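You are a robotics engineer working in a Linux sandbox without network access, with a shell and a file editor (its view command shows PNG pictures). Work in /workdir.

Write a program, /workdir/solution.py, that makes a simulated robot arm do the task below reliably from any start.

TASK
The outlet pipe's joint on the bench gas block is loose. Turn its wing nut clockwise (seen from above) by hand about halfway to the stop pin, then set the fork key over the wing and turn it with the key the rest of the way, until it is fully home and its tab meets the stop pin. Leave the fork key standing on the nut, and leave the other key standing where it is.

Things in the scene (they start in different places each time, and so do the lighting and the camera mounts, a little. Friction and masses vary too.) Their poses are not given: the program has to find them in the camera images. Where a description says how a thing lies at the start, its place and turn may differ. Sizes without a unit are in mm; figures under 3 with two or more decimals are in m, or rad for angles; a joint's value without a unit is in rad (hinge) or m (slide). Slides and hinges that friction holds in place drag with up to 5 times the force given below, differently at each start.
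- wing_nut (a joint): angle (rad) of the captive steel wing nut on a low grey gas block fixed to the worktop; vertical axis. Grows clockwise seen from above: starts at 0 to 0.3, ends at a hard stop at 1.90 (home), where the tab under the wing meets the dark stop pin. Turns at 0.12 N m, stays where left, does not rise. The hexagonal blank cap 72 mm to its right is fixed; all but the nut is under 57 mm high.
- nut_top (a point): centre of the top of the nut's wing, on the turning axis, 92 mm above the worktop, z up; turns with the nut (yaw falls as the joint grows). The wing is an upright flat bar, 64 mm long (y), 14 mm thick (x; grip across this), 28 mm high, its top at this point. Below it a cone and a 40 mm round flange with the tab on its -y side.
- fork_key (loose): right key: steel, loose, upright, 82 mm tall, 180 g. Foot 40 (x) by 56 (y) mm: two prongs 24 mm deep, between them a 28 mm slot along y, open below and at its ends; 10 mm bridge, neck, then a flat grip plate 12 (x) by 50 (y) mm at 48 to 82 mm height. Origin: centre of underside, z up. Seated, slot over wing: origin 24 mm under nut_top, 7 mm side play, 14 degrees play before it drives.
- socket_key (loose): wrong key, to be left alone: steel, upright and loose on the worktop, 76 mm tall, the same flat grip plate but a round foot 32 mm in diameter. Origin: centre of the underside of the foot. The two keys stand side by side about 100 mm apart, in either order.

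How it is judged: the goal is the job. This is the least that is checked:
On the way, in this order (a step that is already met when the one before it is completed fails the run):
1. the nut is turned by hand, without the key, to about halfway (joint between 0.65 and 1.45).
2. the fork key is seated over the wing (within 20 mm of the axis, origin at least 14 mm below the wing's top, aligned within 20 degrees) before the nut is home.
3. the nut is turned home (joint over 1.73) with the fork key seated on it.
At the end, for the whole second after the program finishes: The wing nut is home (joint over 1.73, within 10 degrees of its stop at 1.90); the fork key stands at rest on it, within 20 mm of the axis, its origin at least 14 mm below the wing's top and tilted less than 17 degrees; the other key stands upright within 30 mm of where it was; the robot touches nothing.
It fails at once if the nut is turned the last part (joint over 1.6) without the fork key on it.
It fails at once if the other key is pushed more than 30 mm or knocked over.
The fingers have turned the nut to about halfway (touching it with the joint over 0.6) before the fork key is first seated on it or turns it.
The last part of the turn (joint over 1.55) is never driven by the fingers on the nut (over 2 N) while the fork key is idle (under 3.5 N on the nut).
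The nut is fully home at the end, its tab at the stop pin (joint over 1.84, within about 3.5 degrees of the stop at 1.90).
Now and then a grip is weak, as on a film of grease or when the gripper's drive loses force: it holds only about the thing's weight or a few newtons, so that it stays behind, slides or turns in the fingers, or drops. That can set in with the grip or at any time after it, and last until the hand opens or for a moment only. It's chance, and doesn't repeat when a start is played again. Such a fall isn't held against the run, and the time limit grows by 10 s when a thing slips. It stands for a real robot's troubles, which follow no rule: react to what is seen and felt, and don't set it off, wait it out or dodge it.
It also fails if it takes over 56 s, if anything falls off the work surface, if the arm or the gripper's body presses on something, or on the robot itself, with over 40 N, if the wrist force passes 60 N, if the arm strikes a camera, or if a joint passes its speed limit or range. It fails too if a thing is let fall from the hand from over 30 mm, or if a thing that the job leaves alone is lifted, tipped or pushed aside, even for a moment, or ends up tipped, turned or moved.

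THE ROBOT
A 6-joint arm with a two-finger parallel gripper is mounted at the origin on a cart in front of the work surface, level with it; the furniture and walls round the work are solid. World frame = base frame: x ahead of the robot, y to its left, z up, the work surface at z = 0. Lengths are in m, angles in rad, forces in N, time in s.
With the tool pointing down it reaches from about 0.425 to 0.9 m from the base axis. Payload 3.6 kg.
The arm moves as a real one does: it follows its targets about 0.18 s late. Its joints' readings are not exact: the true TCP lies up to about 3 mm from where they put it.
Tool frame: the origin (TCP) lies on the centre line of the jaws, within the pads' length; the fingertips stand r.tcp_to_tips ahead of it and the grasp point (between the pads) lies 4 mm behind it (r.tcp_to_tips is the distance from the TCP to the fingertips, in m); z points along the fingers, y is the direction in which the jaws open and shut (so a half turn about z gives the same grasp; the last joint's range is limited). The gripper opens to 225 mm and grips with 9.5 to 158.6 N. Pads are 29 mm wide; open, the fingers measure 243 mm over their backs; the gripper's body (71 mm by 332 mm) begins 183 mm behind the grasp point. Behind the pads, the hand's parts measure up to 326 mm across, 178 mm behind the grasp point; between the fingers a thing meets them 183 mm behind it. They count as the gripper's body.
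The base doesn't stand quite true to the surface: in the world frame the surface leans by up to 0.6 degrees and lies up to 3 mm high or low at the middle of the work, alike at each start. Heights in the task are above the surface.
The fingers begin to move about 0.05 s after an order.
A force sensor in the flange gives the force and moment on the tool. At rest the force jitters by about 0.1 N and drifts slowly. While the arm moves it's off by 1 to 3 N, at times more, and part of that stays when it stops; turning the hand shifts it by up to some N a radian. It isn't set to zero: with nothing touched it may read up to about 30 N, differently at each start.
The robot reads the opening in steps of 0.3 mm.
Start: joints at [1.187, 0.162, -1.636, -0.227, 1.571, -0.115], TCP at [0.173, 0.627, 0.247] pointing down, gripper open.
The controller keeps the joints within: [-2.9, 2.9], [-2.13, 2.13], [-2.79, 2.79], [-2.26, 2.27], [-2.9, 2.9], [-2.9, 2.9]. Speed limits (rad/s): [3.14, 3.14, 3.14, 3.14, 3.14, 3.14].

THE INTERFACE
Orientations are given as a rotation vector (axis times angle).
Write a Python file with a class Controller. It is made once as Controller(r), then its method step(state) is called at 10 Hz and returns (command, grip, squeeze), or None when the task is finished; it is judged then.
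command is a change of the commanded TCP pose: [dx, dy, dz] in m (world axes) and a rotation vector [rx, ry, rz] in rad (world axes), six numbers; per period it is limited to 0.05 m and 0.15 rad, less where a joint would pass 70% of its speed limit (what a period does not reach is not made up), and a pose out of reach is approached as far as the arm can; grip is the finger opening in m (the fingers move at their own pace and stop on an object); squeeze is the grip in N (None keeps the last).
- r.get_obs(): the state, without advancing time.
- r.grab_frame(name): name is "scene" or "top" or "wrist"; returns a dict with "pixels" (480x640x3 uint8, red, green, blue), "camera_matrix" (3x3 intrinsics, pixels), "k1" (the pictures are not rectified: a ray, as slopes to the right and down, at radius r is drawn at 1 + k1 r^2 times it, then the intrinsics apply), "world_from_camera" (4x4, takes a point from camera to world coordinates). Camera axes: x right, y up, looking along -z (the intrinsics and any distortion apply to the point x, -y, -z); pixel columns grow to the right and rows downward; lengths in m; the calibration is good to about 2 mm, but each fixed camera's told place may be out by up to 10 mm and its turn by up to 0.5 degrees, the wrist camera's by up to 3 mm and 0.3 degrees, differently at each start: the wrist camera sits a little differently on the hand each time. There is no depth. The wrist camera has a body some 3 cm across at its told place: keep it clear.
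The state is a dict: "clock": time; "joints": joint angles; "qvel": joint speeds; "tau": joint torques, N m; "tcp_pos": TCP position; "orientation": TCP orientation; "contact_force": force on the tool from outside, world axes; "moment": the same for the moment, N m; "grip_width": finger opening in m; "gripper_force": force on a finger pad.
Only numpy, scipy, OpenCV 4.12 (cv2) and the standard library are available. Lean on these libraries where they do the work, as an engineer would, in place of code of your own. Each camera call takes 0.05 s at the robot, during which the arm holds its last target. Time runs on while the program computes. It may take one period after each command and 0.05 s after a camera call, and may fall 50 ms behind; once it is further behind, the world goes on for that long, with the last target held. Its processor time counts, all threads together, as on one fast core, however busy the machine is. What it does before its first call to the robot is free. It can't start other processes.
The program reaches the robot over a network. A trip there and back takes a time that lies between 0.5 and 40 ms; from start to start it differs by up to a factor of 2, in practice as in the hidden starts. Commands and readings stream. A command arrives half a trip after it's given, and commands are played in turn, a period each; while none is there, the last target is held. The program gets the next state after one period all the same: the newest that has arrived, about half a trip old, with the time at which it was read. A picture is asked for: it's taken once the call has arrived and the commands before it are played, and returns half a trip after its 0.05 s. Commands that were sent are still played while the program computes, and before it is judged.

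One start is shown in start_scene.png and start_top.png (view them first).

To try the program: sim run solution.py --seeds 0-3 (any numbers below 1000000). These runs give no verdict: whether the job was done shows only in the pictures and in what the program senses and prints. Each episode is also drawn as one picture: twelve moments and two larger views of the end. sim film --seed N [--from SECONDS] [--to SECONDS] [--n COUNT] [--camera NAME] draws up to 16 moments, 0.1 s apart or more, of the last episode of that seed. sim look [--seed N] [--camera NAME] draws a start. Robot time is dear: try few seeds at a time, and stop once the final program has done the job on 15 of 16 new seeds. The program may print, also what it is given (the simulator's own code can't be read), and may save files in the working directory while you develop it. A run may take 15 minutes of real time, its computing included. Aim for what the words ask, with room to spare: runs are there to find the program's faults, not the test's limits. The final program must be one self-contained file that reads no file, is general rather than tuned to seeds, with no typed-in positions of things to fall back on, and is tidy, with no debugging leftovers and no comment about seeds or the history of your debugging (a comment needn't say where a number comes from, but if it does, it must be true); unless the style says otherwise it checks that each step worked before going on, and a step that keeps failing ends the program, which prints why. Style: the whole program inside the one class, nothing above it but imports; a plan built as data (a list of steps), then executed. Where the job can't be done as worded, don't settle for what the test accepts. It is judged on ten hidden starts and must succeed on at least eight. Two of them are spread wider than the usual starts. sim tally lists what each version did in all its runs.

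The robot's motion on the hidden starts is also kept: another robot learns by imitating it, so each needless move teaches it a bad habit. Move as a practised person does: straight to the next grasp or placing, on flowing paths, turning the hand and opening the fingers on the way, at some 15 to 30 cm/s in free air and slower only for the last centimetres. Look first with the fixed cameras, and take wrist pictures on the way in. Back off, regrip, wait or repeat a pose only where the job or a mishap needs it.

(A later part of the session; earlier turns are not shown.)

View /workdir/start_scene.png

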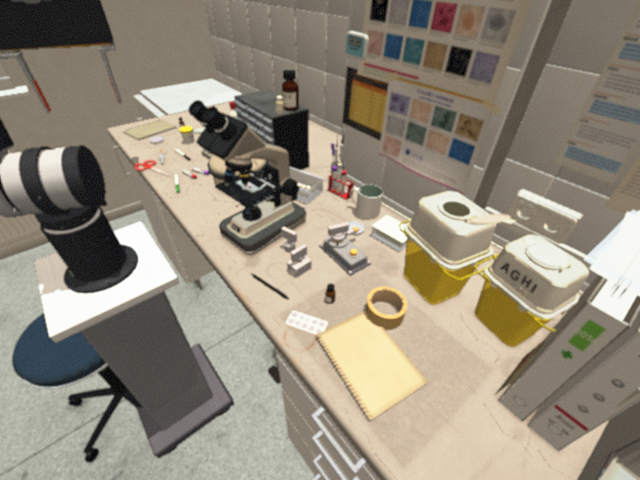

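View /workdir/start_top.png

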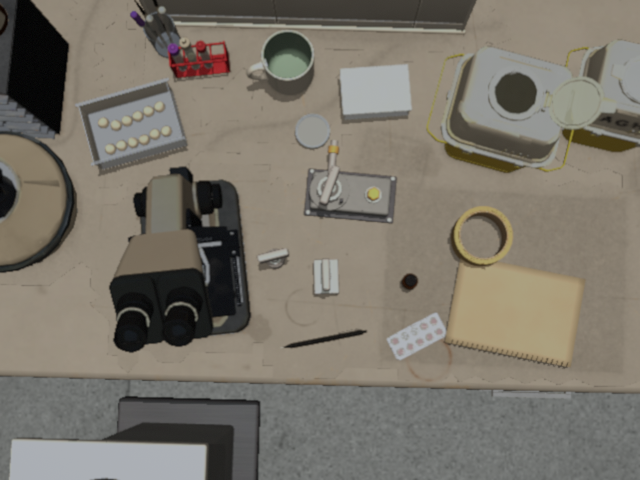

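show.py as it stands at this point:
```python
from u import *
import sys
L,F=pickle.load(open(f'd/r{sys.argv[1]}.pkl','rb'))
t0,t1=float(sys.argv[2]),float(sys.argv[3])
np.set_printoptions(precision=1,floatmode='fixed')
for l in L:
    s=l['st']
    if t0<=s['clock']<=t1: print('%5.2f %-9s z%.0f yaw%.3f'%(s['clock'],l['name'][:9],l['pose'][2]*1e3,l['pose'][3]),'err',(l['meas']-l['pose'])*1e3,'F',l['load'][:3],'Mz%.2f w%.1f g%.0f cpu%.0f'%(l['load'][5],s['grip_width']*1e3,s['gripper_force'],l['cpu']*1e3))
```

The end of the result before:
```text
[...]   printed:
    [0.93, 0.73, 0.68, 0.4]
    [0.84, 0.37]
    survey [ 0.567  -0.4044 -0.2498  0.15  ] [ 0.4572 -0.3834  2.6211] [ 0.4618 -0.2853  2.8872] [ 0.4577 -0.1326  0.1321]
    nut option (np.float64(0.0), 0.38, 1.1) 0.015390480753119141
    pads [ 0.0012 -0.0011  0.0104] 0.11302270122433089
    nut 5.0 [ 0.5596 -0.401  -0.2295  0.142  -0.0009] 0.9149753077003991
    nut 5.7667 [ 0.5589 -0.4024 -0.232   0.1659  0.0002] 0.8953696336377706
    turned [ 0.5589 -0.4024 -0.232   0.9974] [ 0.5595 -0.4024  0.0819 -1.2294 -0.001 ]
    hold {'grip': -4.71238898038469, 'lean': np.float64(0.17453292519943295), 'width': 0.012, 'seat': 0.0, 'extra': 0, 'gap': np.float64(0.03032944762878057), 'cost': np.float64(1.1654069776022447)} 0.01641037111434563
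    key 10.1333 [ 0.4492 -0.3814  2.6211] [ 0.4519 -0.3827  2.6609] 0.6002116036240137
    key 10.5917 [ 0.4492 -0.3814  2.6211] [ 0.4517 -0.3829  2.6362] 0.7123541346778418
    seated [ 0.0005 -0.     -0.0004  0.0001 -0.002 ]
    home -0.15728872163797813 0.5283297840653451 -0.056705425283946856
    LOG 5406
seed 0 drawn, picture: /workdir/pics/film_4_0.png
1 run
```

```bash
cd /workdir; python show.py 5406 0 30
```

View /workdir/pics/film_4_0.png

```text
 0.00 survey    z246 yaw1.302 err [0.0 0.0 0.0 0.0 0.0] F [  6.8  13.2 -22.2] Mz-0.14 w224.9 g0 cpu20
 0.16 reach_nut z248 yaw1.302 err [ 0.3  1.0 -1.6 -0.0  0.1] F [-0.0 -0.0  0.0] Mz0.00 w224.9 g0 cpu149
 0.34 reach_nut z252 yaw1.302 err [ 1.1  4.1 -5.8 -0.1  0.1] F [-0.2 -0.0  0.4] Mz-0.01 w223.3 g0 cpu0
 0.44 reach_nut z258 yaw1.302 err [  2.4   8.8 -12.3  -0.0  -0.0] F [-0.2 -0.8 -2.3] Mz0.00 w212.5 g0 cpu0
 0.54 reach_nut z267 yaw1.300 err [  2.0  13.7 -18.8   2.0   0.0] F [-0.2  0.8 -1.4] Mz0.01 w199.2 g0 cpu0
 0.64 reach_nut z277 yaw1.294 err [ -1.8  18.0 -24.8   8.1   1.9] F [-0.1  1.3 -1.1] Mz-0.01 w185.6 g0 cpu0
 0.74 reach_nut z288 yaw1.284 err [ -7.2  23.3 -28.5  16.8   0.9] F [-2.3  0.5 -0.8] Mz0.00 w172.3 g0 cpu0
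 0.84 reach_nut z301 yaw1.270 err [-12.6  28.0 -31.1  25.7  -0.3] F [-1.2  0.3 -0.3] Mz-0.02 w158.7 g0 cpu0
 0.94 reach_nut z313 yaw1.253 err [-17.8  31.9 -33.0  36.7  -0.8] F [-1.7 -0.3 -1.2] Mz-0.01 w145.1 g0 cpu0
 1.04 reach_nut z326 yaw1.233 err [-22.7  35.1 -33.9  46.4  -1.2] F [-0.8  1.5  0.5] Mz-0.02 w131.9 g0 cpu0
 1.14 reach_nut z338 yaw1.209 err [-27.4  37.7 -34.0  55.9  -1.4] F [-0.9  1.6  0.0] Mz-0.02 w118.3 g0 cpu0
 1.24 reach_nut z349 yaw1.182 err [-31.7  39.6 -32.9  64.9  -1.5] F [-2.2  1.8 -0.2] Mz-0.01 w104.7 g0 cpu0
 1.34 reach_nut z359 yaw1.153 err [-35.8  41.0 -30.8  73.5  -1.7] F [-2.1  1.6 -1.6] Mz-0.02 w91.1 g0 cpu1
 1.44 reach_nut z368 yaw1.121 err [-39.7  41.9 -27.5  81.7  -1.8] F [-1.3 -0.4  0.0] Mz-0.02 w77.8 g0 cpu0
 1.54 reach_nut z374 yaw1.086 err [-43.4  42.2 -23.2  89.3  -1.9] F [-2.1  2.4  0.4] Mz-0.01 w64.3 g0 cpu0
 1.64 reach_nut z378 yaw1.049 err [-47.3  42.1 -17.7  96.5  -2.0] F [-0.8  1.3  2.8] Mz0.00 w52.6 g0 cpu0
 1.74 reach_nut z380 yaw1.010 err [-51.3  41.8 -11.1 103.2  -2.2] F [-1.2  1.8  0.9] Mz0.01 w50.4 g0 cpu0
 1.84 reach_nut z380 yaw0.969 err [-55.1  42.1  -5.0 109.4  -2.2] F [-1.5  1.4  0.5] Mz0.01 w50.1 g0 cpu0
 1.94 reach_nut z380 yaw0.926 err [-57.5  44.3  -1.3 115.1  -2.3] F [-0.2  1.6  0.3] Mz-0.00 w50.1 g0 cpu0
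 2.04 reach_nut z380 yaw0.881 err [-58.7  48.0   0.3 120.4  -2.1] F [-0.5  2.7  0.1] Mz0.02 w50.1 g0 cpu1
 2.14 reach_nut z380 yaw0.835 err [-58.7  52.3   0.8 125.1  -1.8] F [-3.2  4.0  0.6] Mz0.02 w50.1 g0 cpu0
 2.24 reach_nut z380 yaw0.787 err [-58.0  56.9   0.9 129.4  -1.6] F [-1.4  2.1  0.6] Mz0.02 w50.1 g0 cpu0
 2.34 reach_nut z380 yaw0.739 err [-56.6  61.6   1.0 133.2  -1.6] F [-1.3  4.7  0.2] Mz0.00 w50.1 g0 cpu1
 2.44 reach_nut z380 yaw0.689 err [-54.5  66.1   1.0 136.4  -1.6] F [-2.0  5.2 -1.3] Mz-0.01 w50.1 g0 cpu0
 2.54 reach_nut z380 yaw0.639 err [-51.8  70.5   1.0 139.3  -1.7] F [-4.5  3.7  0.6] Mz0.02 w50.1 g0 cpu0
 2.64 reach_nut z380 yaw0.588 err [-48.6  74.5   1.0 141.6  -1.6] F [-2.1  4.3 -0.2] Mz-0.01 w50.1 g0 cpu0
 2.74 reach_nut z380 yaw0.537 err [-44.8  78.1   1.0 143.4  -1.5] F [-1.3  6.8 -2.1] Mz-0.00 w50.1 g0 cpu0
 2.84 reach_nut z380 yaw0.485 err [-40.6  81.3   1.0 144.8  -1.6] F [-2.3  4.8  0.5] Mz0.02 w50.1 g0 cpu0
 2.94 reach_nut z380 yaw0.434 err [-36.0  84.0   1.0 145.6  -1.6] F [-0.7  6.6 -0.2] Mz0.01 w50.1 g0 cpu0
 3.04 reach_nut z380 yaw0.382 err [-31.2  86.2   1.0 146.0  -1.6] F [-2.4  5.7  1.9] Mz0.02 w50.1 g0 cpu0
 3.14 reach_nut z380 yaw0.330 err [-26.1  87.8   1.0 145.9  -1.6] F [-2.0  6.4  0.5] Mz0.01 w50.1 g0 cpu0
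 3.24 reach_nut z380 yaw0.279 err [-20.9  88.9   1.1 145.3  -1.7] F [-1.0  5.7  0.8] Mz0.02 w50.1 g0 cpu0
 3.34 reach_nut z380 yaw0.229 err [-15.7  89.3   1.1 144.3  -1.7] F [-1.4  5.2 -0.7] Mz0.02 w50.1 g0 cpu0
 3.44 reach_nut z380 yaw0.179 err [-10.4  89.1   1.1 142.7  -1.8] F [-2.0  7.0  1.6] Mz0.03 w50.1 g0 cpu0
 3.54 reach_nut z380 yaw0.130 err [ -5.3  88.2   1.1 140.6  -1.7] F [-0.6  6.9 -2.3] Mz0.02 w50.1 g0 cpu0
 3.64 reach_nut z380 yaw0.083 err [ -0.4  86.9   1.1 138.2  -1.8] F [-3.0  7.6 -2.1] Mz0.04 w50.1 g0 cpu0
 3.74 reach_nut z380 yaw0.036 err [  4.2  84.9   1.1 135.1  -1.8] F [-1.7  7.1 -0.1] Mz0.03 w50.1 g0 cpu0
 3.84 reach_nut z380 yaw-0.009 err [  8.5  82.4   1.2 131.6  -1.9] F [-0.1  8.9  0.9] Mz0.03 w50.1 g0 cpu0
 3.94 reach_nut z380 yaw-0.053 err [ 11.6  79.6   1.2 127.5  -1.9] F [-1.8  9.7 -1.6] Mz0.04 w50.1 g0 cpu0
 4.04 reach_nut z380 yaw-0.094 err [ 11.8  77.1   1.2 123.1  -1.9] F [-1.2  8.6  1.3] Mz0.03 w50.1 g0 cpu0
 4.14 reach_nut z380 yaw-0.134 err [  9.3  75.3   1.2 118.2  -1.9] F [-0.3  6.6 -2.1] Mz0.04 w50.1 g0 cpu0
 4.24 reach_nut z380 yaw-0.172 err [  5.6  74.1   3.5 112.8  -5.5] F [-2.4  9.0  1.1] Mz0.04 w50.1 g0 cpu0
 4.34 reach_nut z379 yaw-0.207 err [  2.0  73.2   5.9 106.9  -7.8] F [-2.4  9.3 -0.4] Mz0.04 w50.1 g0 cpu0
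 4.44 reach_nut z375 yaw-0.240 err [ -1.3  72.2   9.7 100.5  -7.1] F [-1.3  9.9  0.2] Mz0.06 w50.1 g0 cpu1
 4.54 reach_nut z369 yaw-0.271 err [-4.4 71.2 15.5 93.6 -4.9] F [ 0.2 11.8  0.1] Mz0.07 w50.1 g0 cpu0
 4.64 reach_nut z360 yaw-0.298 err [-7.4 69.9 22.0 86.2 -1.6] F [ 0.6 10.9  0.2] Mz0.06 w50.1 g0 cpu0
 4.74 reach_nut z348 yaw-0.323 err [-8.8 67.2 29.5 78.3 -1.8] F [-0.2  9.5  1.8] Mz0.06 w50.1 g0 cpu0
 4.84 reach_nut z334 yaw-0.345 err [-9.9 63.7 36.2 69.9 -1.8] F [-1.0 10.4  0.9] Mz0.07 w50.1 g0 cpu4
 5.00 reach_nut z319 yaw-0.353 err [-6.1 48.2 37.1 41.3 -2.0] F [ 0.6 10.4  0.0] Mz0.06 w50.1 g0 cpu44
 5.10 reach_nut z302 yaw-0.361 err [-4.2 45.8 45.9 32.4 -5.2] F [-1.7 12.2 -1.7] Mz0.06 w50.1 g0 cpu0
 5.20 reach_nut z284 yaw-0.368 err [-3.5 40.0 53.5 25.3 -9.7] F [0.4 9.5 0.8] Mz0.07 w50.1 g0 cpu0
 5.30 reach_nut z265 yaw-0.373 err [-5.1 33.4 57.1 19.3 -9.5] F [ 0.8 10.2  0.1] Mz0.06 w50.1 g0 cpu0
 5.40 reach_nut z246 yaw-0.375 err [-6.7 25.1 59.5 12.4 -9.2] F [-1.2 11.9 -1.0] Mz0.07 w50.1 g0 cpu1
 5.50 reach_nut z226 yaw-0.374 err [-7.4 16.2 61.0  5.0 -9.1] F [-1.3  9.7  0.9] Mz0.08 w50.1 g0 cpu0
 5.60 reach_nut z207 yaw-0.373 err [-5.6  8.5 61.7  0.3 -9.1] F [-0.2 10.8  1.3] Mz0.08 w50.1 g0 cpu4
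 5.77 reach_nut z188 yaw-0.382 err [-0.7  1.5 52.2  7.4 -7.7] F [ 0.8 10.5  0.1] Mz0.07 w50.1 g0 cpu23
 5.87 reach_nut z170 yaw-0.387 err [ 1.9 -0.6 56.9 13.1 -9.5] F [ 0.9 10.0  2.0] Mz0.06 w50.1 g0 cpu0
 5.97 reach_nut z152 yaw-0.391 err [ 3.2 -1.6 57.2 16.5 -9.5] F [ 2.0 11.2  2.4] Mz0.09 w50.1 g0 cpu1
 6.07 reach_nut z136 yaw-0.393 err [ 3.5 -2.2 55.3 18.4 -9.2] F [ 0.2 12.4  1.0] Mz0.06 w50.1 g0 cpu1
 6.17 reach_nut z122 yaw-0.395 err [ 3.6 -2.6 52.1 16.2 -9.0] F [-0.5 10.8  1.1] Mz0.07 w50.1 g0 cpu0
 6.27 reach_nut z109 yaw-0.396 err [ 3.6 -2.8 47.9 13.7 -8.9] F [-1.2 10.6  0.1] Mz0.07 w50.1 g0 cpu0
 6.37 reach_nut z98 yaw-0.397 err [ 3.6 -2.9 42.8 11.9 -8.9] F [-0.3 10.8 -0.3] Mz0.06 w50.1 g0 cpu0
 6.47 reach_nut z90 yaw-0.397 err [ 3.5 -3.0 36.8 10.7 -8.7] F [-0.7 10.9 -0.1] Mz0.08 w50.1 g0 cpu0
 6.57 reach_nut z84 yaw-0.397 err [ 3.5 -3.0 30.0  9.9 -8.7] F [-0.8 10.4 -0.6] Mz0.08 w50.1 g0 cpu0
 6.67 reach_nut z81 yaw-0.398 err [ 3.3 -2.8 21.9  7.7 -8.1] F [ 1.7 11.1  0.0] Mz0.09 w50.1 g0 cpu0
 6.77 reach_nut z81 yaw-0.398 err [ 2.1 -1.7 12.4  5.1 -5.3] F [ 0.2 11.1 -1.0] Mz0.08 w50.1 g0 cpu0
 6.87 reach_nut z81 yaw-0.398 err [ 1.1 -0.9  5.9  3.2 -3.3] F [ 0.5 11.7  0.2] Mz0.07 w50.1 g0 cpu0
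 6.97 reach_nut z81 yaw-0.398 err [ 0.7 -0.4  2.8  1.9 -2.3] F [ 0.2 11.3  0.0] Mz0.06 w50.1 g0 cpu0
 7.07 turn_by_h z81 yaw-0.398 err [ 0.4 -0.3  1.6  1.1 -1.9] F [ 0.0 -0.0 -0.0] Mz-0.00 w50.1 g0 cpu0
 7.17 turn_by_h z81 yaw-0.398 err [ 0.3 -0.1  1.1  0.6 -1.7] F [0.3 0.7 0.5] Mz-0.03 w48.5 g0 cpu0
 7.27 turn_by_h z81 yaw-0.398 err [ 0.2 -0.0  0.9  0.4 -1.4] F [ 0.1  0.6 -0.0] Mz-0.01 w37.4 g0 cpu0
 7.37 turn_by_h z81 yaw-0.398 err [ 0.1  0.0  0.7  0.2 -1.2] F [ 0.4  0.5 -0.0] Mz-0.02 w24.4 g0 cpu0
 7.47 turn_by_h z81 yaw-0.398 err [-0.4 -0.9  0.7 -0.2 -1.0] F [ 3.6 -5.5 -5.0] Mz0.35 w13.9 g47 cpu0
 7.57 turn_by_h z81 yaw-0.423 err [-0.4 -0.9  0.7 24.9 -1.1] F [ 2.8 -4.9 -3.0] Mz0.34 w13.9 g44 cpu0
 7.67 turn_by_h z81 yaw-0.491 err [-0.4 -0.9  0.7 92.7 -1.0] F [ 2.8 -4.8 -3.4] Mz0.33 w13.9 g44 cpu0
 7.77 turn_by_h z81 yaw-0.590 err [ -0.4  -0.9   0.7 180.0  -1.1] F [ 2.7 -4.0 -2.8] Mz0.50 w14.1 g44 cpu0
 7.87 turn_by_h z81 yaw-0.710 err [ -0.4  -0.8   0.7 260.3  -1.2] F [ 3.3 -1.7 -1.6] Mz0.51 w14.1 g44 cpu1
 7.97 turn_by_h z81 yaw-0.839 err [ -0.3  -0.7   0.7 318.1  -1.4] F [ 1.3  0.3 -0.9] Mz0.53 w14.1 g44 cpu0
 8.07 turn_by_h z81 yaw-0.966 err [ -0.2  -0.6   0.7 347.1  -1.6] F [-0.2  3.8 -0.2] Mz0.53 w14.1 g44 cpu1
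 8.17 turn_by_h z81 yaw-1.080 err [ -0.0  -0.4   0.7 345.3  -1.7] F [-1.2  5.0  0.7] Mz0.55 w14.1 g44 cpu0
 8.27 turn_by_h z81 yaw-1.169 err [  0.1  -0.3   0.7 311.5  -1.8] F [ 1.2  6.5 -0.3] Mz0.55 w14.1 g44 cpu0
 8.37 turn_by_h z81 yaw-1.222 err [  0.3  -0.2   0.7 245.8  -1.6] F [ 2.3  5.3 -1.6] Mz0.56 w14.1 g44 cpu0
 8.47 turn_by_h z81 yaw-1.232 err [  0.4  -0.1   0.7 151.9  -1.3] F [ 4.9  5.7 -3.2] Mz0.55 w14.1 g44 cpu0
 8.57 turn_by_h z81 yaw-1.232 err [ 0.4 -0.0  0.8 73.9 -1.2] F [ 8.8  4.7 -5.7] Mz0.55 w14.1 g44 cpu0
 8.67 turn_by_h z81 yaw-1.232 err [ 0.5  0.0  0.8 29.8 -0.9] F [10.0  3.5 -6.7] Mz0.57 w14.1 g44 cpu0
 8.77 turn_by_h z81 yaw-1.232 err [ 0.4 -0.1  0.8 10.2 -1.0] F [-2.6  5.1  0.4] Mz0.03 w15.5 g0 cpu0
 8.87 reach_key z85 yaw-1.232 err [ 0.4 -0.1 -3.0  2.6 -1.0] F [-2.6  4.2  0.7] Mz0.05 w26.6 g0 cpu15
 8.97 reach_key z95 yaw-1.232 err [  0.4  -0.0 -12.9   0.1  -1.0] F [-2.3  5.1  0.8] Mz0.05 w36.6 g0 cpu0
 9.07 reach_key z108 yaw-1.232 err [  0.1   0.0 -26.5  -0.8  -0.5] F [-1.7  4.4  3.0] Mz0.05 w37.9 g0 cpu0
 9.17 reach_key z123 yaw-1.237 err [ -2.9   2.7 -41.5   4.3   8.2] F [-2.5  6.2 -5.1] Mz0.03 w37.9 g0 cpu0
 9.27 reach_key z136 yaw-1.278 err [  3.0   0.9 -43.6  44.5  -1.7] F [-1.0  5.2 -1.0] Mz0.04 w37.9 g0 cpu0
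 9.37 reach_key z146 yaw-1.351 err [ 13.1  -1.5 -39.1 114.3 -18.8] F [-1.6  5.2 -0.3] Mz0.05 w37.9 g0 cpu0
 9.47 reach_key z150 yaw-1.448 err [ 23.4  -3.0 -29.2 192.5 -36.0] F [-0.2  5.5  0.4] Mz0.08 w37.9 g0 cpu0
 9.57 reach_key z150 yaw-1.560 err [ 31.4  -5.3 -17.2 258.2 -51.6] F [0.1 5.4 1.1] Mz0.04 w37.9 g0 cpu0
 9.67 reach_key z150 yaw-1.680 err [ 37.4  -6.5  -8.9 304.0 -61.8] F [-0.8  6.5 -0.1] Mz0.05 w37.9 g0 cpu0
 9.77 reach_key z150 yaw-1.798 err [ 43.1  -9.8  -1.3 327.4 -72.7] F [0.0 6.7 2.6] Mz0.05 w37.9 g0 cpu0
 9.87 reach_key z150 yaw-1.907 err [ 43.6 -10.8   1.3 327.2 -74.5] F [-1.2  6.4  0.1] Mz0.06 w37.9 g0 cpu0
 9.97 reach_key z149 yaw-1.997 err [ 40.2 -10.3   2.9 303.0 -69.4] F [-3.4  8.0 -1.6] Mz0.05 w37.9 g0 cpu4
10.13 reach_key z144 yaw-2.061 err [ 27.3  -8.0   7.7 207.1 -49.9] F [-0.1  7.6 -1.3] Mz0.07 w37.9 g0 cpu12
10.23 reach_key z136 yaw-2.090 err [ 20.6  -5.2  13.6 162.7 -38.0] F [-3.1  9.1  1.0] Mz0.07 w37.9 g0 cpu0
10.33 reach_key z127 yaw-2.091 err [ 11.1  -2.8  20.0  93.2 -23.1] F [-1.4  7.3 -0.0] Mz0.08 w37.9 g0 cpu0
10.43 reach_key z116 yaw-2.091 err [  4.7  -1.7  25.9  42.4 -13.2] F [-1.9  8.0  1.2] Mz0.08 w37.9 g0 cpu4
10.59 reach_key z104 yaw-2.086 err [ 0.3 -0.1 28.6  4.5 -6.0] F [-1.6  8.3  0.2] Mz0.09 w37.9 g0 cpu17
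10.69 reach_key z93 yaw-2.083 err [-0.1 -0.2 34.0 -3.9 -5.4] F [-0.5  7.7  3.1] Mz0.07 w37.9 g0 cpu0
10.79 reach_key z83 yaw-2.080 err [-0.7  0.2 33.5 -7.1 -4.0] F [-3.2  6.7  0.6] Mz0.09 w37.9 g0 cpu0
10.89 reach_key z74 yaw-2.079 err [-0.7  0.1 30.9 -8.8 -3.5] F [-0.5  7.4  0.2] Mz0.08 w37.9 g0 cpu0
10.99 reach_key z68 yaw-2.078 err [-0.6 -0.2 26.1 -9.8 -3.2] F [-1.3  7.8 -0.5] Mz0.07 w37.9 g0 cpu0
11.09 reach_key z65 yaw-2.077 err [ -0.5  -0.4  19.1 -10.7  -2.9] F [-1.0  6.9 -0.4] Mz0.06 w37.9 g0 cpu0
11.19 reach_key z65 yaw-2.076 err [-0.6 -0.3 10.7 -8.6 -2.5] F [-2.1  8.6 -1.1] Mz0.09 w37.9 g0 cpu0
11.29 reach_key z65 yaw-2.076 err [-0.7 -0.3  4.9 -6.0 -1.9] F [-1.9  7.6 -0.8] Mz0.08 w37.9 g0 cpu0
11.39 reach_key z65 yaw-2.076 err [-0.6 -0.4  2.1 -4.0 -1.8] F [-1.4  7.9 -0.2] Mz0.09 w37.9 g0 cpu0
11.49 grip_key  z65 yaw-2.076 err [-0.2 -0.3  1.2 -2.8 -1.1] F [-0.0  0.0  0.0] Mz0.00 w37.9 g0 cpu0
11.59 grip_key  z65 yaw-2.076 err [-0.2 -0.4  0.9 -2.1 -1.0] F [0.2 0.4 1.2] Mz0.02 w36.6 g0 cpu0
11.69 grip_key  z65 yaw-2.076 err [-0.3 -0.3  0.7 -1.8 -1.0] F [0.0 0.2 1.3] Mz0.01 w25.5 g0 cpu0
11.79 grip_key  z65 yaw-2.076 err [-0.3 -0.3  0.6 -1.5 -1.0] F [-1.4  0.5  0.7] Mz0.05 w12.5 g0 cpu0
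11.89 seat_key  z72 yaw-2.076 err [-0.3 -0.2 -6.0 -1.4 -0.8] F [ 0.6 -0.4  0.0] Mz0.00 w11.9 g30 cpu0
11.99 seat_key  z89 yaw-2.076 err [ -0.3  -0.3 -22.9  -1.4  -0.9] F [ 0.4 -0.1  0.3] Mz-0.02 w11.9 g30 cpu0
12.09 seat_key  z112 yaw-2.076 err [ -0.9   0.6 -45.9  -1.6   0.0] F [ 1.9 -1.2 -0.7] Mz-0.04 w11.9 g30 cpu0
12.19 seat_key  z137 yaw-2.070 err [ -4.2   4.1 -65.1  -9.7   4.1] F [-0.3 -0.2 -6.0] Mz0.03 w11.9 g30 cpu0
12.29 seat_key  z160 yaw-2.022 err [ -9.8   4.6 -71.4 -56.9   3.9] F [ 0.3  0.3 -4.3] Mz-0.01 w11.9 g30 cpu0
12.39 seat_key  z177 yaw-1.938 err [ -19.2    5.7  -66.5 -136.3    3.8] F [-2.3  1.1 -3.7] Mz0.03 w11.9 g30 cpu0
12.49 seat_key  z183 yaw-1.828 err [ -29.2    7.4  -50.1 -222.0    5.0] F [-2.8  2.1 -1.5] Mz0.03 w11.9 g30 cpu0
12.59 seat_key  z183 yaw-1.703 err [ -36.9    9.4  -29.5 -292.1    7.5] F [-0.2 -0.5 -4.7] Mz-0.01 w11.9 g30 cpu0
12.69 seat_key  z183 yaw-1.573 err [ -41.8    9.5  -11.8 -335.5    4.0] F [-1.1 -1.6  1.9] Mz0.01 w11.9 g30 cpu0
12.79 seat_key  z183 yaw-1.450 err [ -43.8    9.8   -4.2 -350.9    2.7] F [-0.7 -0.6 -0.5] Mz0.01 w11.9 g30 cpu0
12.89 seat_key  z183 yaw-1.345 err [ -42.3    9.8   -1.4 -336.1    2.7] F [ 1.2 -2.4 -1.9] Mz-0.03 w11.9 g30 cpu0
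12.99 seat_key  z180 yaw-1.269 err [ -36.6    8.8    1.5 -290.1    2.7] F [ 3.5 -3.8 -1.6] Mz-0.00 w11.9 g30 cpu0
13.09 seat_key  z176 yaw-1.231 err [ -26.8    7.2    5.3 -213.0    2.7] F [ 6.0 -1.9 -1.7] Mz-0.04 w11.9 g30 cpu0
13.19 seat_key  z171 yaw-1.229 err [ -14.9    5.2    9.0 -119.5    2.6] F [ 6.6 -1.9 -0.7] Mz-0.06 w11.9 g30 cpu0
13.29 seat_key  z166 yaw-1.229 err [ -6.5   3.8  12.0 -53.7   2.6] F [ 7.6 -2.4 -2.2] Mz-0.06 w11.9 g30 cpu0
13.39 seat_key  z160 yaw-1.229 err [ -2.8   3.4  14.0 -20.7   3.7] F [ 7.7 -2.5 -0.9] Mz-0.08 w11.9 g30 cpu0
13.49 seat_key  z154 yaw-1.229 err [-2.6  3.4 15.1 -8.1  6.5] F [ 4.3 -0.7 -4.0] Mz-0.02 w11.9 g30 cpu0
13.59 seat_key  z149 yaw-1.229 err [ 1.0 -0.3 19.0 -2.7 -2.5] F [ 7.1 -2.9  0.2] Mz-0.05 w11.9 g30 cpu0
13.69 seat_key  z144 yaw-1.229 err [ 1.6 -1.0 18.0 -0.9 -4.1] F [ 6.3 -1.6 -1.0] Mz-0.04 w11.9 g30 cpu0
13.79 seat_key  z141 yaw-1.229 err [ 0.9 -0.4 14.3 -0.4 -2.3] F [ 5.4 -3.0 -1.2] Mz-0.04 w11.9 g30 cpu0
13.89 seat_key  z139 yaw-1.229 err [ 0.5 -0.1 10.0 -0.2 -1.4] F [ 5.9 -2.1 -2.1] Mz-0.04 w11.9 g30 cpu0
13.99 seat_key  z139 yaw-1.229 err [ 0.3  0.1  5.6 -0.1 -1.1] F [ 5.5 -1.9 -0.9] Mz-0.03 w11.9 g30 cpu0
14.09 seat_key  z138 yaw-1.229 err [ 0.2  0.2  3.9 -0.0 -1.0] F [-0.0 -0.0  0.0] Mz-0.00 w11.9 g30 cpu0
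14.19 seat_key  z137 yaw-1.229 err [ 0.2  0.3  3.7 -0.0 -1.0] F [ 0.4 -0.3  0.1] Mz0.02 w11.9 g30 cpu0
14.29 seat_key  z136 yaw-1.229 err [ 0.2  0.2  3.9 -0.0 -1.2] F [0.6 0.1 0.4] Mz0.00 w11.9 g30 cpu0
14.39 seat_key  z134 yaw-1.229 err [ 0.2  0.2  4.0 -0.0 -1.1] F [ 0.5 -0.4  0.3] Mz0.00 w11.9 g30 cpu0
14.49 seat_key  z133 yaw-1.229 err [ 0.1  0.2  4.0 -0.0 -1.1] F [ 0.6 -0.1  0.3] Mz0.01 w11.9 g30 cpu0
14.59 seat_key  z132 yaw-1.229 err [ 0.1  0.2  3.9 -0.0 -1.0] F [ 0.5 -0.1 -0.1] Mz0.00 w11.9 g30 cpu0
14.69 seat_key  z131 yaw-1.229 err [ 0.1  0.2  3.9 -0.1 -1.0] F [ 0.5 -0.2 -0.0] Mz0.01 w11.9 g30 cpu0
14.79 seat_key  z130 yaw-1.229 err [ 0.1  0.3  3.9 -0.0 -1.0] F [ 0.5 -0.2  0.3] Mz0.02 w11.9 g30 cpu0
14.89 seat_key  z133 yaw-1.229 err [ 0.5 -0.0 -0.5  0.1 -2.0] F [-0.2  0.8  9.3] Mz0.01 w11.9 g30 cpu0
14.99 turn_home z134 yaw-1.259 err [ 1.0 -0.6 -0.8 30.2 -3.8] F [-0.7  1.7 13.7] Mz0.07 w11.9 g30 cpu0
15.09 turn_home z134 yaw-1.319 err [ 1.0 -0.6 -1.1 90.2 -3.9] F [-0.8  1.5 13.3] Mz0.05 w11.9 g45 cpu0
15.19 turn_home z134 yaw-1.409 err [  1.0  -0.6  -1.4 175.5  -3.8] F [ 0.0  1.0 13.4] Mz0.07 w11.9 g45 cpu0
15.29 turn_home z135 yaw-1.499 err [  1.6  -0.4  -2.3 230.1  -4.7] F [-2.2  0.5 28.6] Mz0.25 w11.9 g45 cpu0
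15.39 turn_home z136 yaw-1.589 err [  2.4   0.0  -2.9 257.0  -5.0] F [-0.3 -1.6 25.7] Mz0.14 w11.9 g45 cpu0
15.49 turn_home z136 yaw-1.679 err [  2.5   0.6  -3.5 267.1  -4.4] F [-0.8  0.0 22.7] Mz0.15 w11.9 g45 cpu0
15.59 turn_home z136 yaw-1.769 err [  1.8   0.4  -3.8 271.7  -5.1] F [ 0.2 -3.1 16.4] Mz0.53 w11.9 g45 cpu0
15.69 turn_home z137 yaw-1.859 err [  1.8   0.9  -4.0 272.9  -4.3] F [ 1.1 -1.3 12.3] Mz0.43 w11.9 g45 cpu0
15.79 turn_home z137 yaw-1.949 err [  1.9   1.5  -4.1 273.3  -3.4] F [2.9 0.4 9.0] Mz0.35 w11.9 g45 cpu0
15.89 turn_home z137 yaw-2.039 err [  2.1   2.0  -4.1 273.6  -2.8] F [4.3 0.8 5.7] Mz0.25 w11.9 g45 cpu0
15.99 turn_home z137 yaw-2.129 err [  2.2   2.3  -4.1 273.8  -2.4] F [4.9 1.0 3.9] Mz0.13 w11.9 g45 cpu0
16.09 turn_home z137 yaw-2.202 err [  2.3   2.5  -4.1 256.8  -2.5] F [7.9 1.3 1.3] Mz0.02 w11.9 g45 cpu1
16.19 turn_home z137 yaw-2.253 err [  2.3   2.6  -4.0 218.4  -2.7] F [ 8.8  0.6 -0.6] Mz-0.06 w11.9 g45 cpu0
16.29 turn_home z137 yaw-2.289 err [  2.2   2.6  -4.0 172.5  -3.0] F [ 9.0  0.2 -0.8] Mz-0.08 w11.9 g45 cpu0
16.39 turn_home z137 yaw-2.314 err [  2.2   2.5  -4.0 131.1  -3.1] F [ 8.0  0.5 -0.6] Mz-0.06 w11.9 g45 cpu0
16.49 turn_home z137 yaw-2.331 err [ 2.1  2.5 -4.0 98.7 -3.3] F [ 9.3  1.4 -1.3] Mz-0.11 w11.9 g45 cpu0
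16.59 turn_home z137 yaw-2.346 err [ 2.1  2.4 -3.9 77.5 -3.4] F [ 9.0  1.1 -1.7] Mz-0.12 w11.9 g45 cpu0
16.69 turn_home z137 yaw-2.361 err [ 2.1  2.4 -3.9 66.6 -3.5] F [ 8.7  1.7 -1.5] Mz-0.11 w11.9 g45 cpu0
16.79 turn_home z137 yaw-2.376 err [ 2.0  2.4 -3.9 62.0 -3.7] F [ 9.3  1.2 -1.8] Mz-0.10 w11.9 g45 cpu0
16.89 turn_home z137 yaw-2.391 err [ 2.0  2.3 -3.9 60.3 -3.8] F [ 9.8  1.2 -1.0] Mz-0.10 w11.9 g45 cpu0
16.99 turn_home z137 yaw-2.406 err [ 1.9  2.3 -3.9 59.6 -3.8] F [ 9.0  1.4 -0.8] Mz-0.09 w11.9 g45 cpu0
17.09 turn_home z137 yaw-2.421 err [ 1.8  2.2 -3.9 59.3 -3.9] F [ 9.0  2.0 -0.1] Mz-0.05 w11.9 g45 cpu0
17.19 turn_home z137 yaw-2.436 err [ 1.8  2.2 -3.9 59.1 -3.9] F [ 8.7  2.3 -0.5] Mz-0.02 w11.9 g45 cpu0
17.29 turn_home z137 yaw-2.451 err [ 1.7  2.1 -4.0 58.8 -4.0] F [ 8.3  2.6 -0.3] Mz0.01 w11.9 g45 cpu0
17.39 turn_home z137 yaw-2.466 err [ 1.7  2.1 -3.9 58.7 -3.9] F [ 8.6  2.9 -0.0] Mz0.01 w11.9 g45 cpu0
17.49 turn_home z137 yaw-2.481 err [ 1.6  2.0 -3.9 58.4 -3.8] F [ 8.4  3.3 -0.3] Mz0.03 w11.9 g45 cpu0
17.59 turn_home z137 yaw-2.496 err [ 1.6  1.9 -3.9 58.2 -3.8] F [ 8.1  4.2 -0.3] Mz0.03 w11.9 g45 cpu0
17.69 turn_home z137 yaw-2.511 err [ 1.5  1.8 -3.9 57.9 -3.7] F [7.7 4.2 0.1] Mz0.04 w11.9 g45 cpu0
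17.79 turn_home z137 yaw-2.526 err [ 1.5  1.8 -3.9 57.6 -3.6] F [7.9 4.4 0.6] Mz0.07 w11.9 g45 cpu0
17.89 turn_home z137 yaw-2.541 err [ 1.4  1.7 -3.9 57.3 -3.4] F [8.1 5.2 0.4] Mz0.08 w11.9 g45 cpu0
17.99 turn_home z137 yaw-2.556 err [ 1.3  1.5 -3.9 57.0 -3.2] F [7.7 5.0 0.6] Mz0.09 w11.9 g45 cpu0
18.09 turn_home z137 yaw-2.571 err [ 1.3  1.5 -3.9 56.7 -2.9] F [7.5 4.6 0.9] Mz0.10 w11.9 g45 cpu1
18.19 let_go    z137 yaw-2.520 err [ 1.3  1.4 -3.9 -9.0 -1.3] F [5.4 4.7 1.9] Mz0.53 w11.9 g45 cpu0
18.29 let_go    z137 yaw-2.469 err [  1.3   1.4  -3.9 -72.4   0.3] F [5.1 6.2 2.7] Mz0.82 w11.9 g46 cpu0
18.39 let_go    z137 yaw-2.469 err [  1.3   1.4  -3.9 -67.7   0.3] F [5.5 5.9 3.4] Mz0.68 w11.9 g45 cpu1
18.49 let_go    z137 yaw-2.469 err [  0.4   2.3  -4.1 -35.0  -0.5] F [-0.6  8.0  2.5] Mz0.05 w13.3 g0 cpu0
18.59 let_go    z140 yaw-2.469 err [ -0.6   3.4  -7.2 -12.9  -1.1] F [-1.7  8.8  1.3] Mz0.07 w24.4 g0 cpu0
18.69 let_go    z148 yaw-2.469 err [ -0.1   2.8 -13.7  -3.4  -1.2] F [-1.6  8.2  1.4] Mz0.06 w37.4 g0 cpu0
18.79 let_go    z159 yaw-2.469 err [  0.2   2.6 -23.7  -0.1  -1.2] F [-1.2  8.0  1.7] Mz0.06 w41.6 g0 cpu0
18.89 let_go    z172 yaw-2.469 err [  0.1   2.7 -32.4   0.8  -1.4] F [-1.0  8.3 -0.2] Mz0.06 w41.8 g0 cpu0
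18.99 let_go    z185 yaw-2.469 err [  0.4   1.9 -35.7   1.0  -1.2] F [-1.5  7.3  0.2] Mz0.06 w42.1 g0 cpu0
19.09 let_go    z196 yaw-2.469 err [  0.5   1.0 -34.7   0.8  -1.1] F [-2.2  7.3  0.6] Mz0.07 w42.1 g0 cpu0
19.19 let_go    z204 yaw-2.469 err [  0.6   0.7 -30.2   0.8  -1.0] F [-2.7  8.5  2.3] Mz0.06 w42.1 g0 cpu0
19.29 let_go    z207 yaw-2.469 err [  0.7   0.5 -21.2   0.8  -1.0] F [-2.4  7.9  1.8] Mz0.08 w42.1 g0 cpu0
19.39 let_go    z207 yaw-2.469 err [  0.7   0.5 -11.0   0.8  -1.0] F [-1.7  8.2  2.0] Mz0.07 w42.1 g0 cpu11
19.56 -         z207 yaw-2.469 err [ 0.4  0.3 -1.8  0.4 -0.9] F [-1.2  8.1  2.4] Mz0.07 w42.1 g0 cpu0
```

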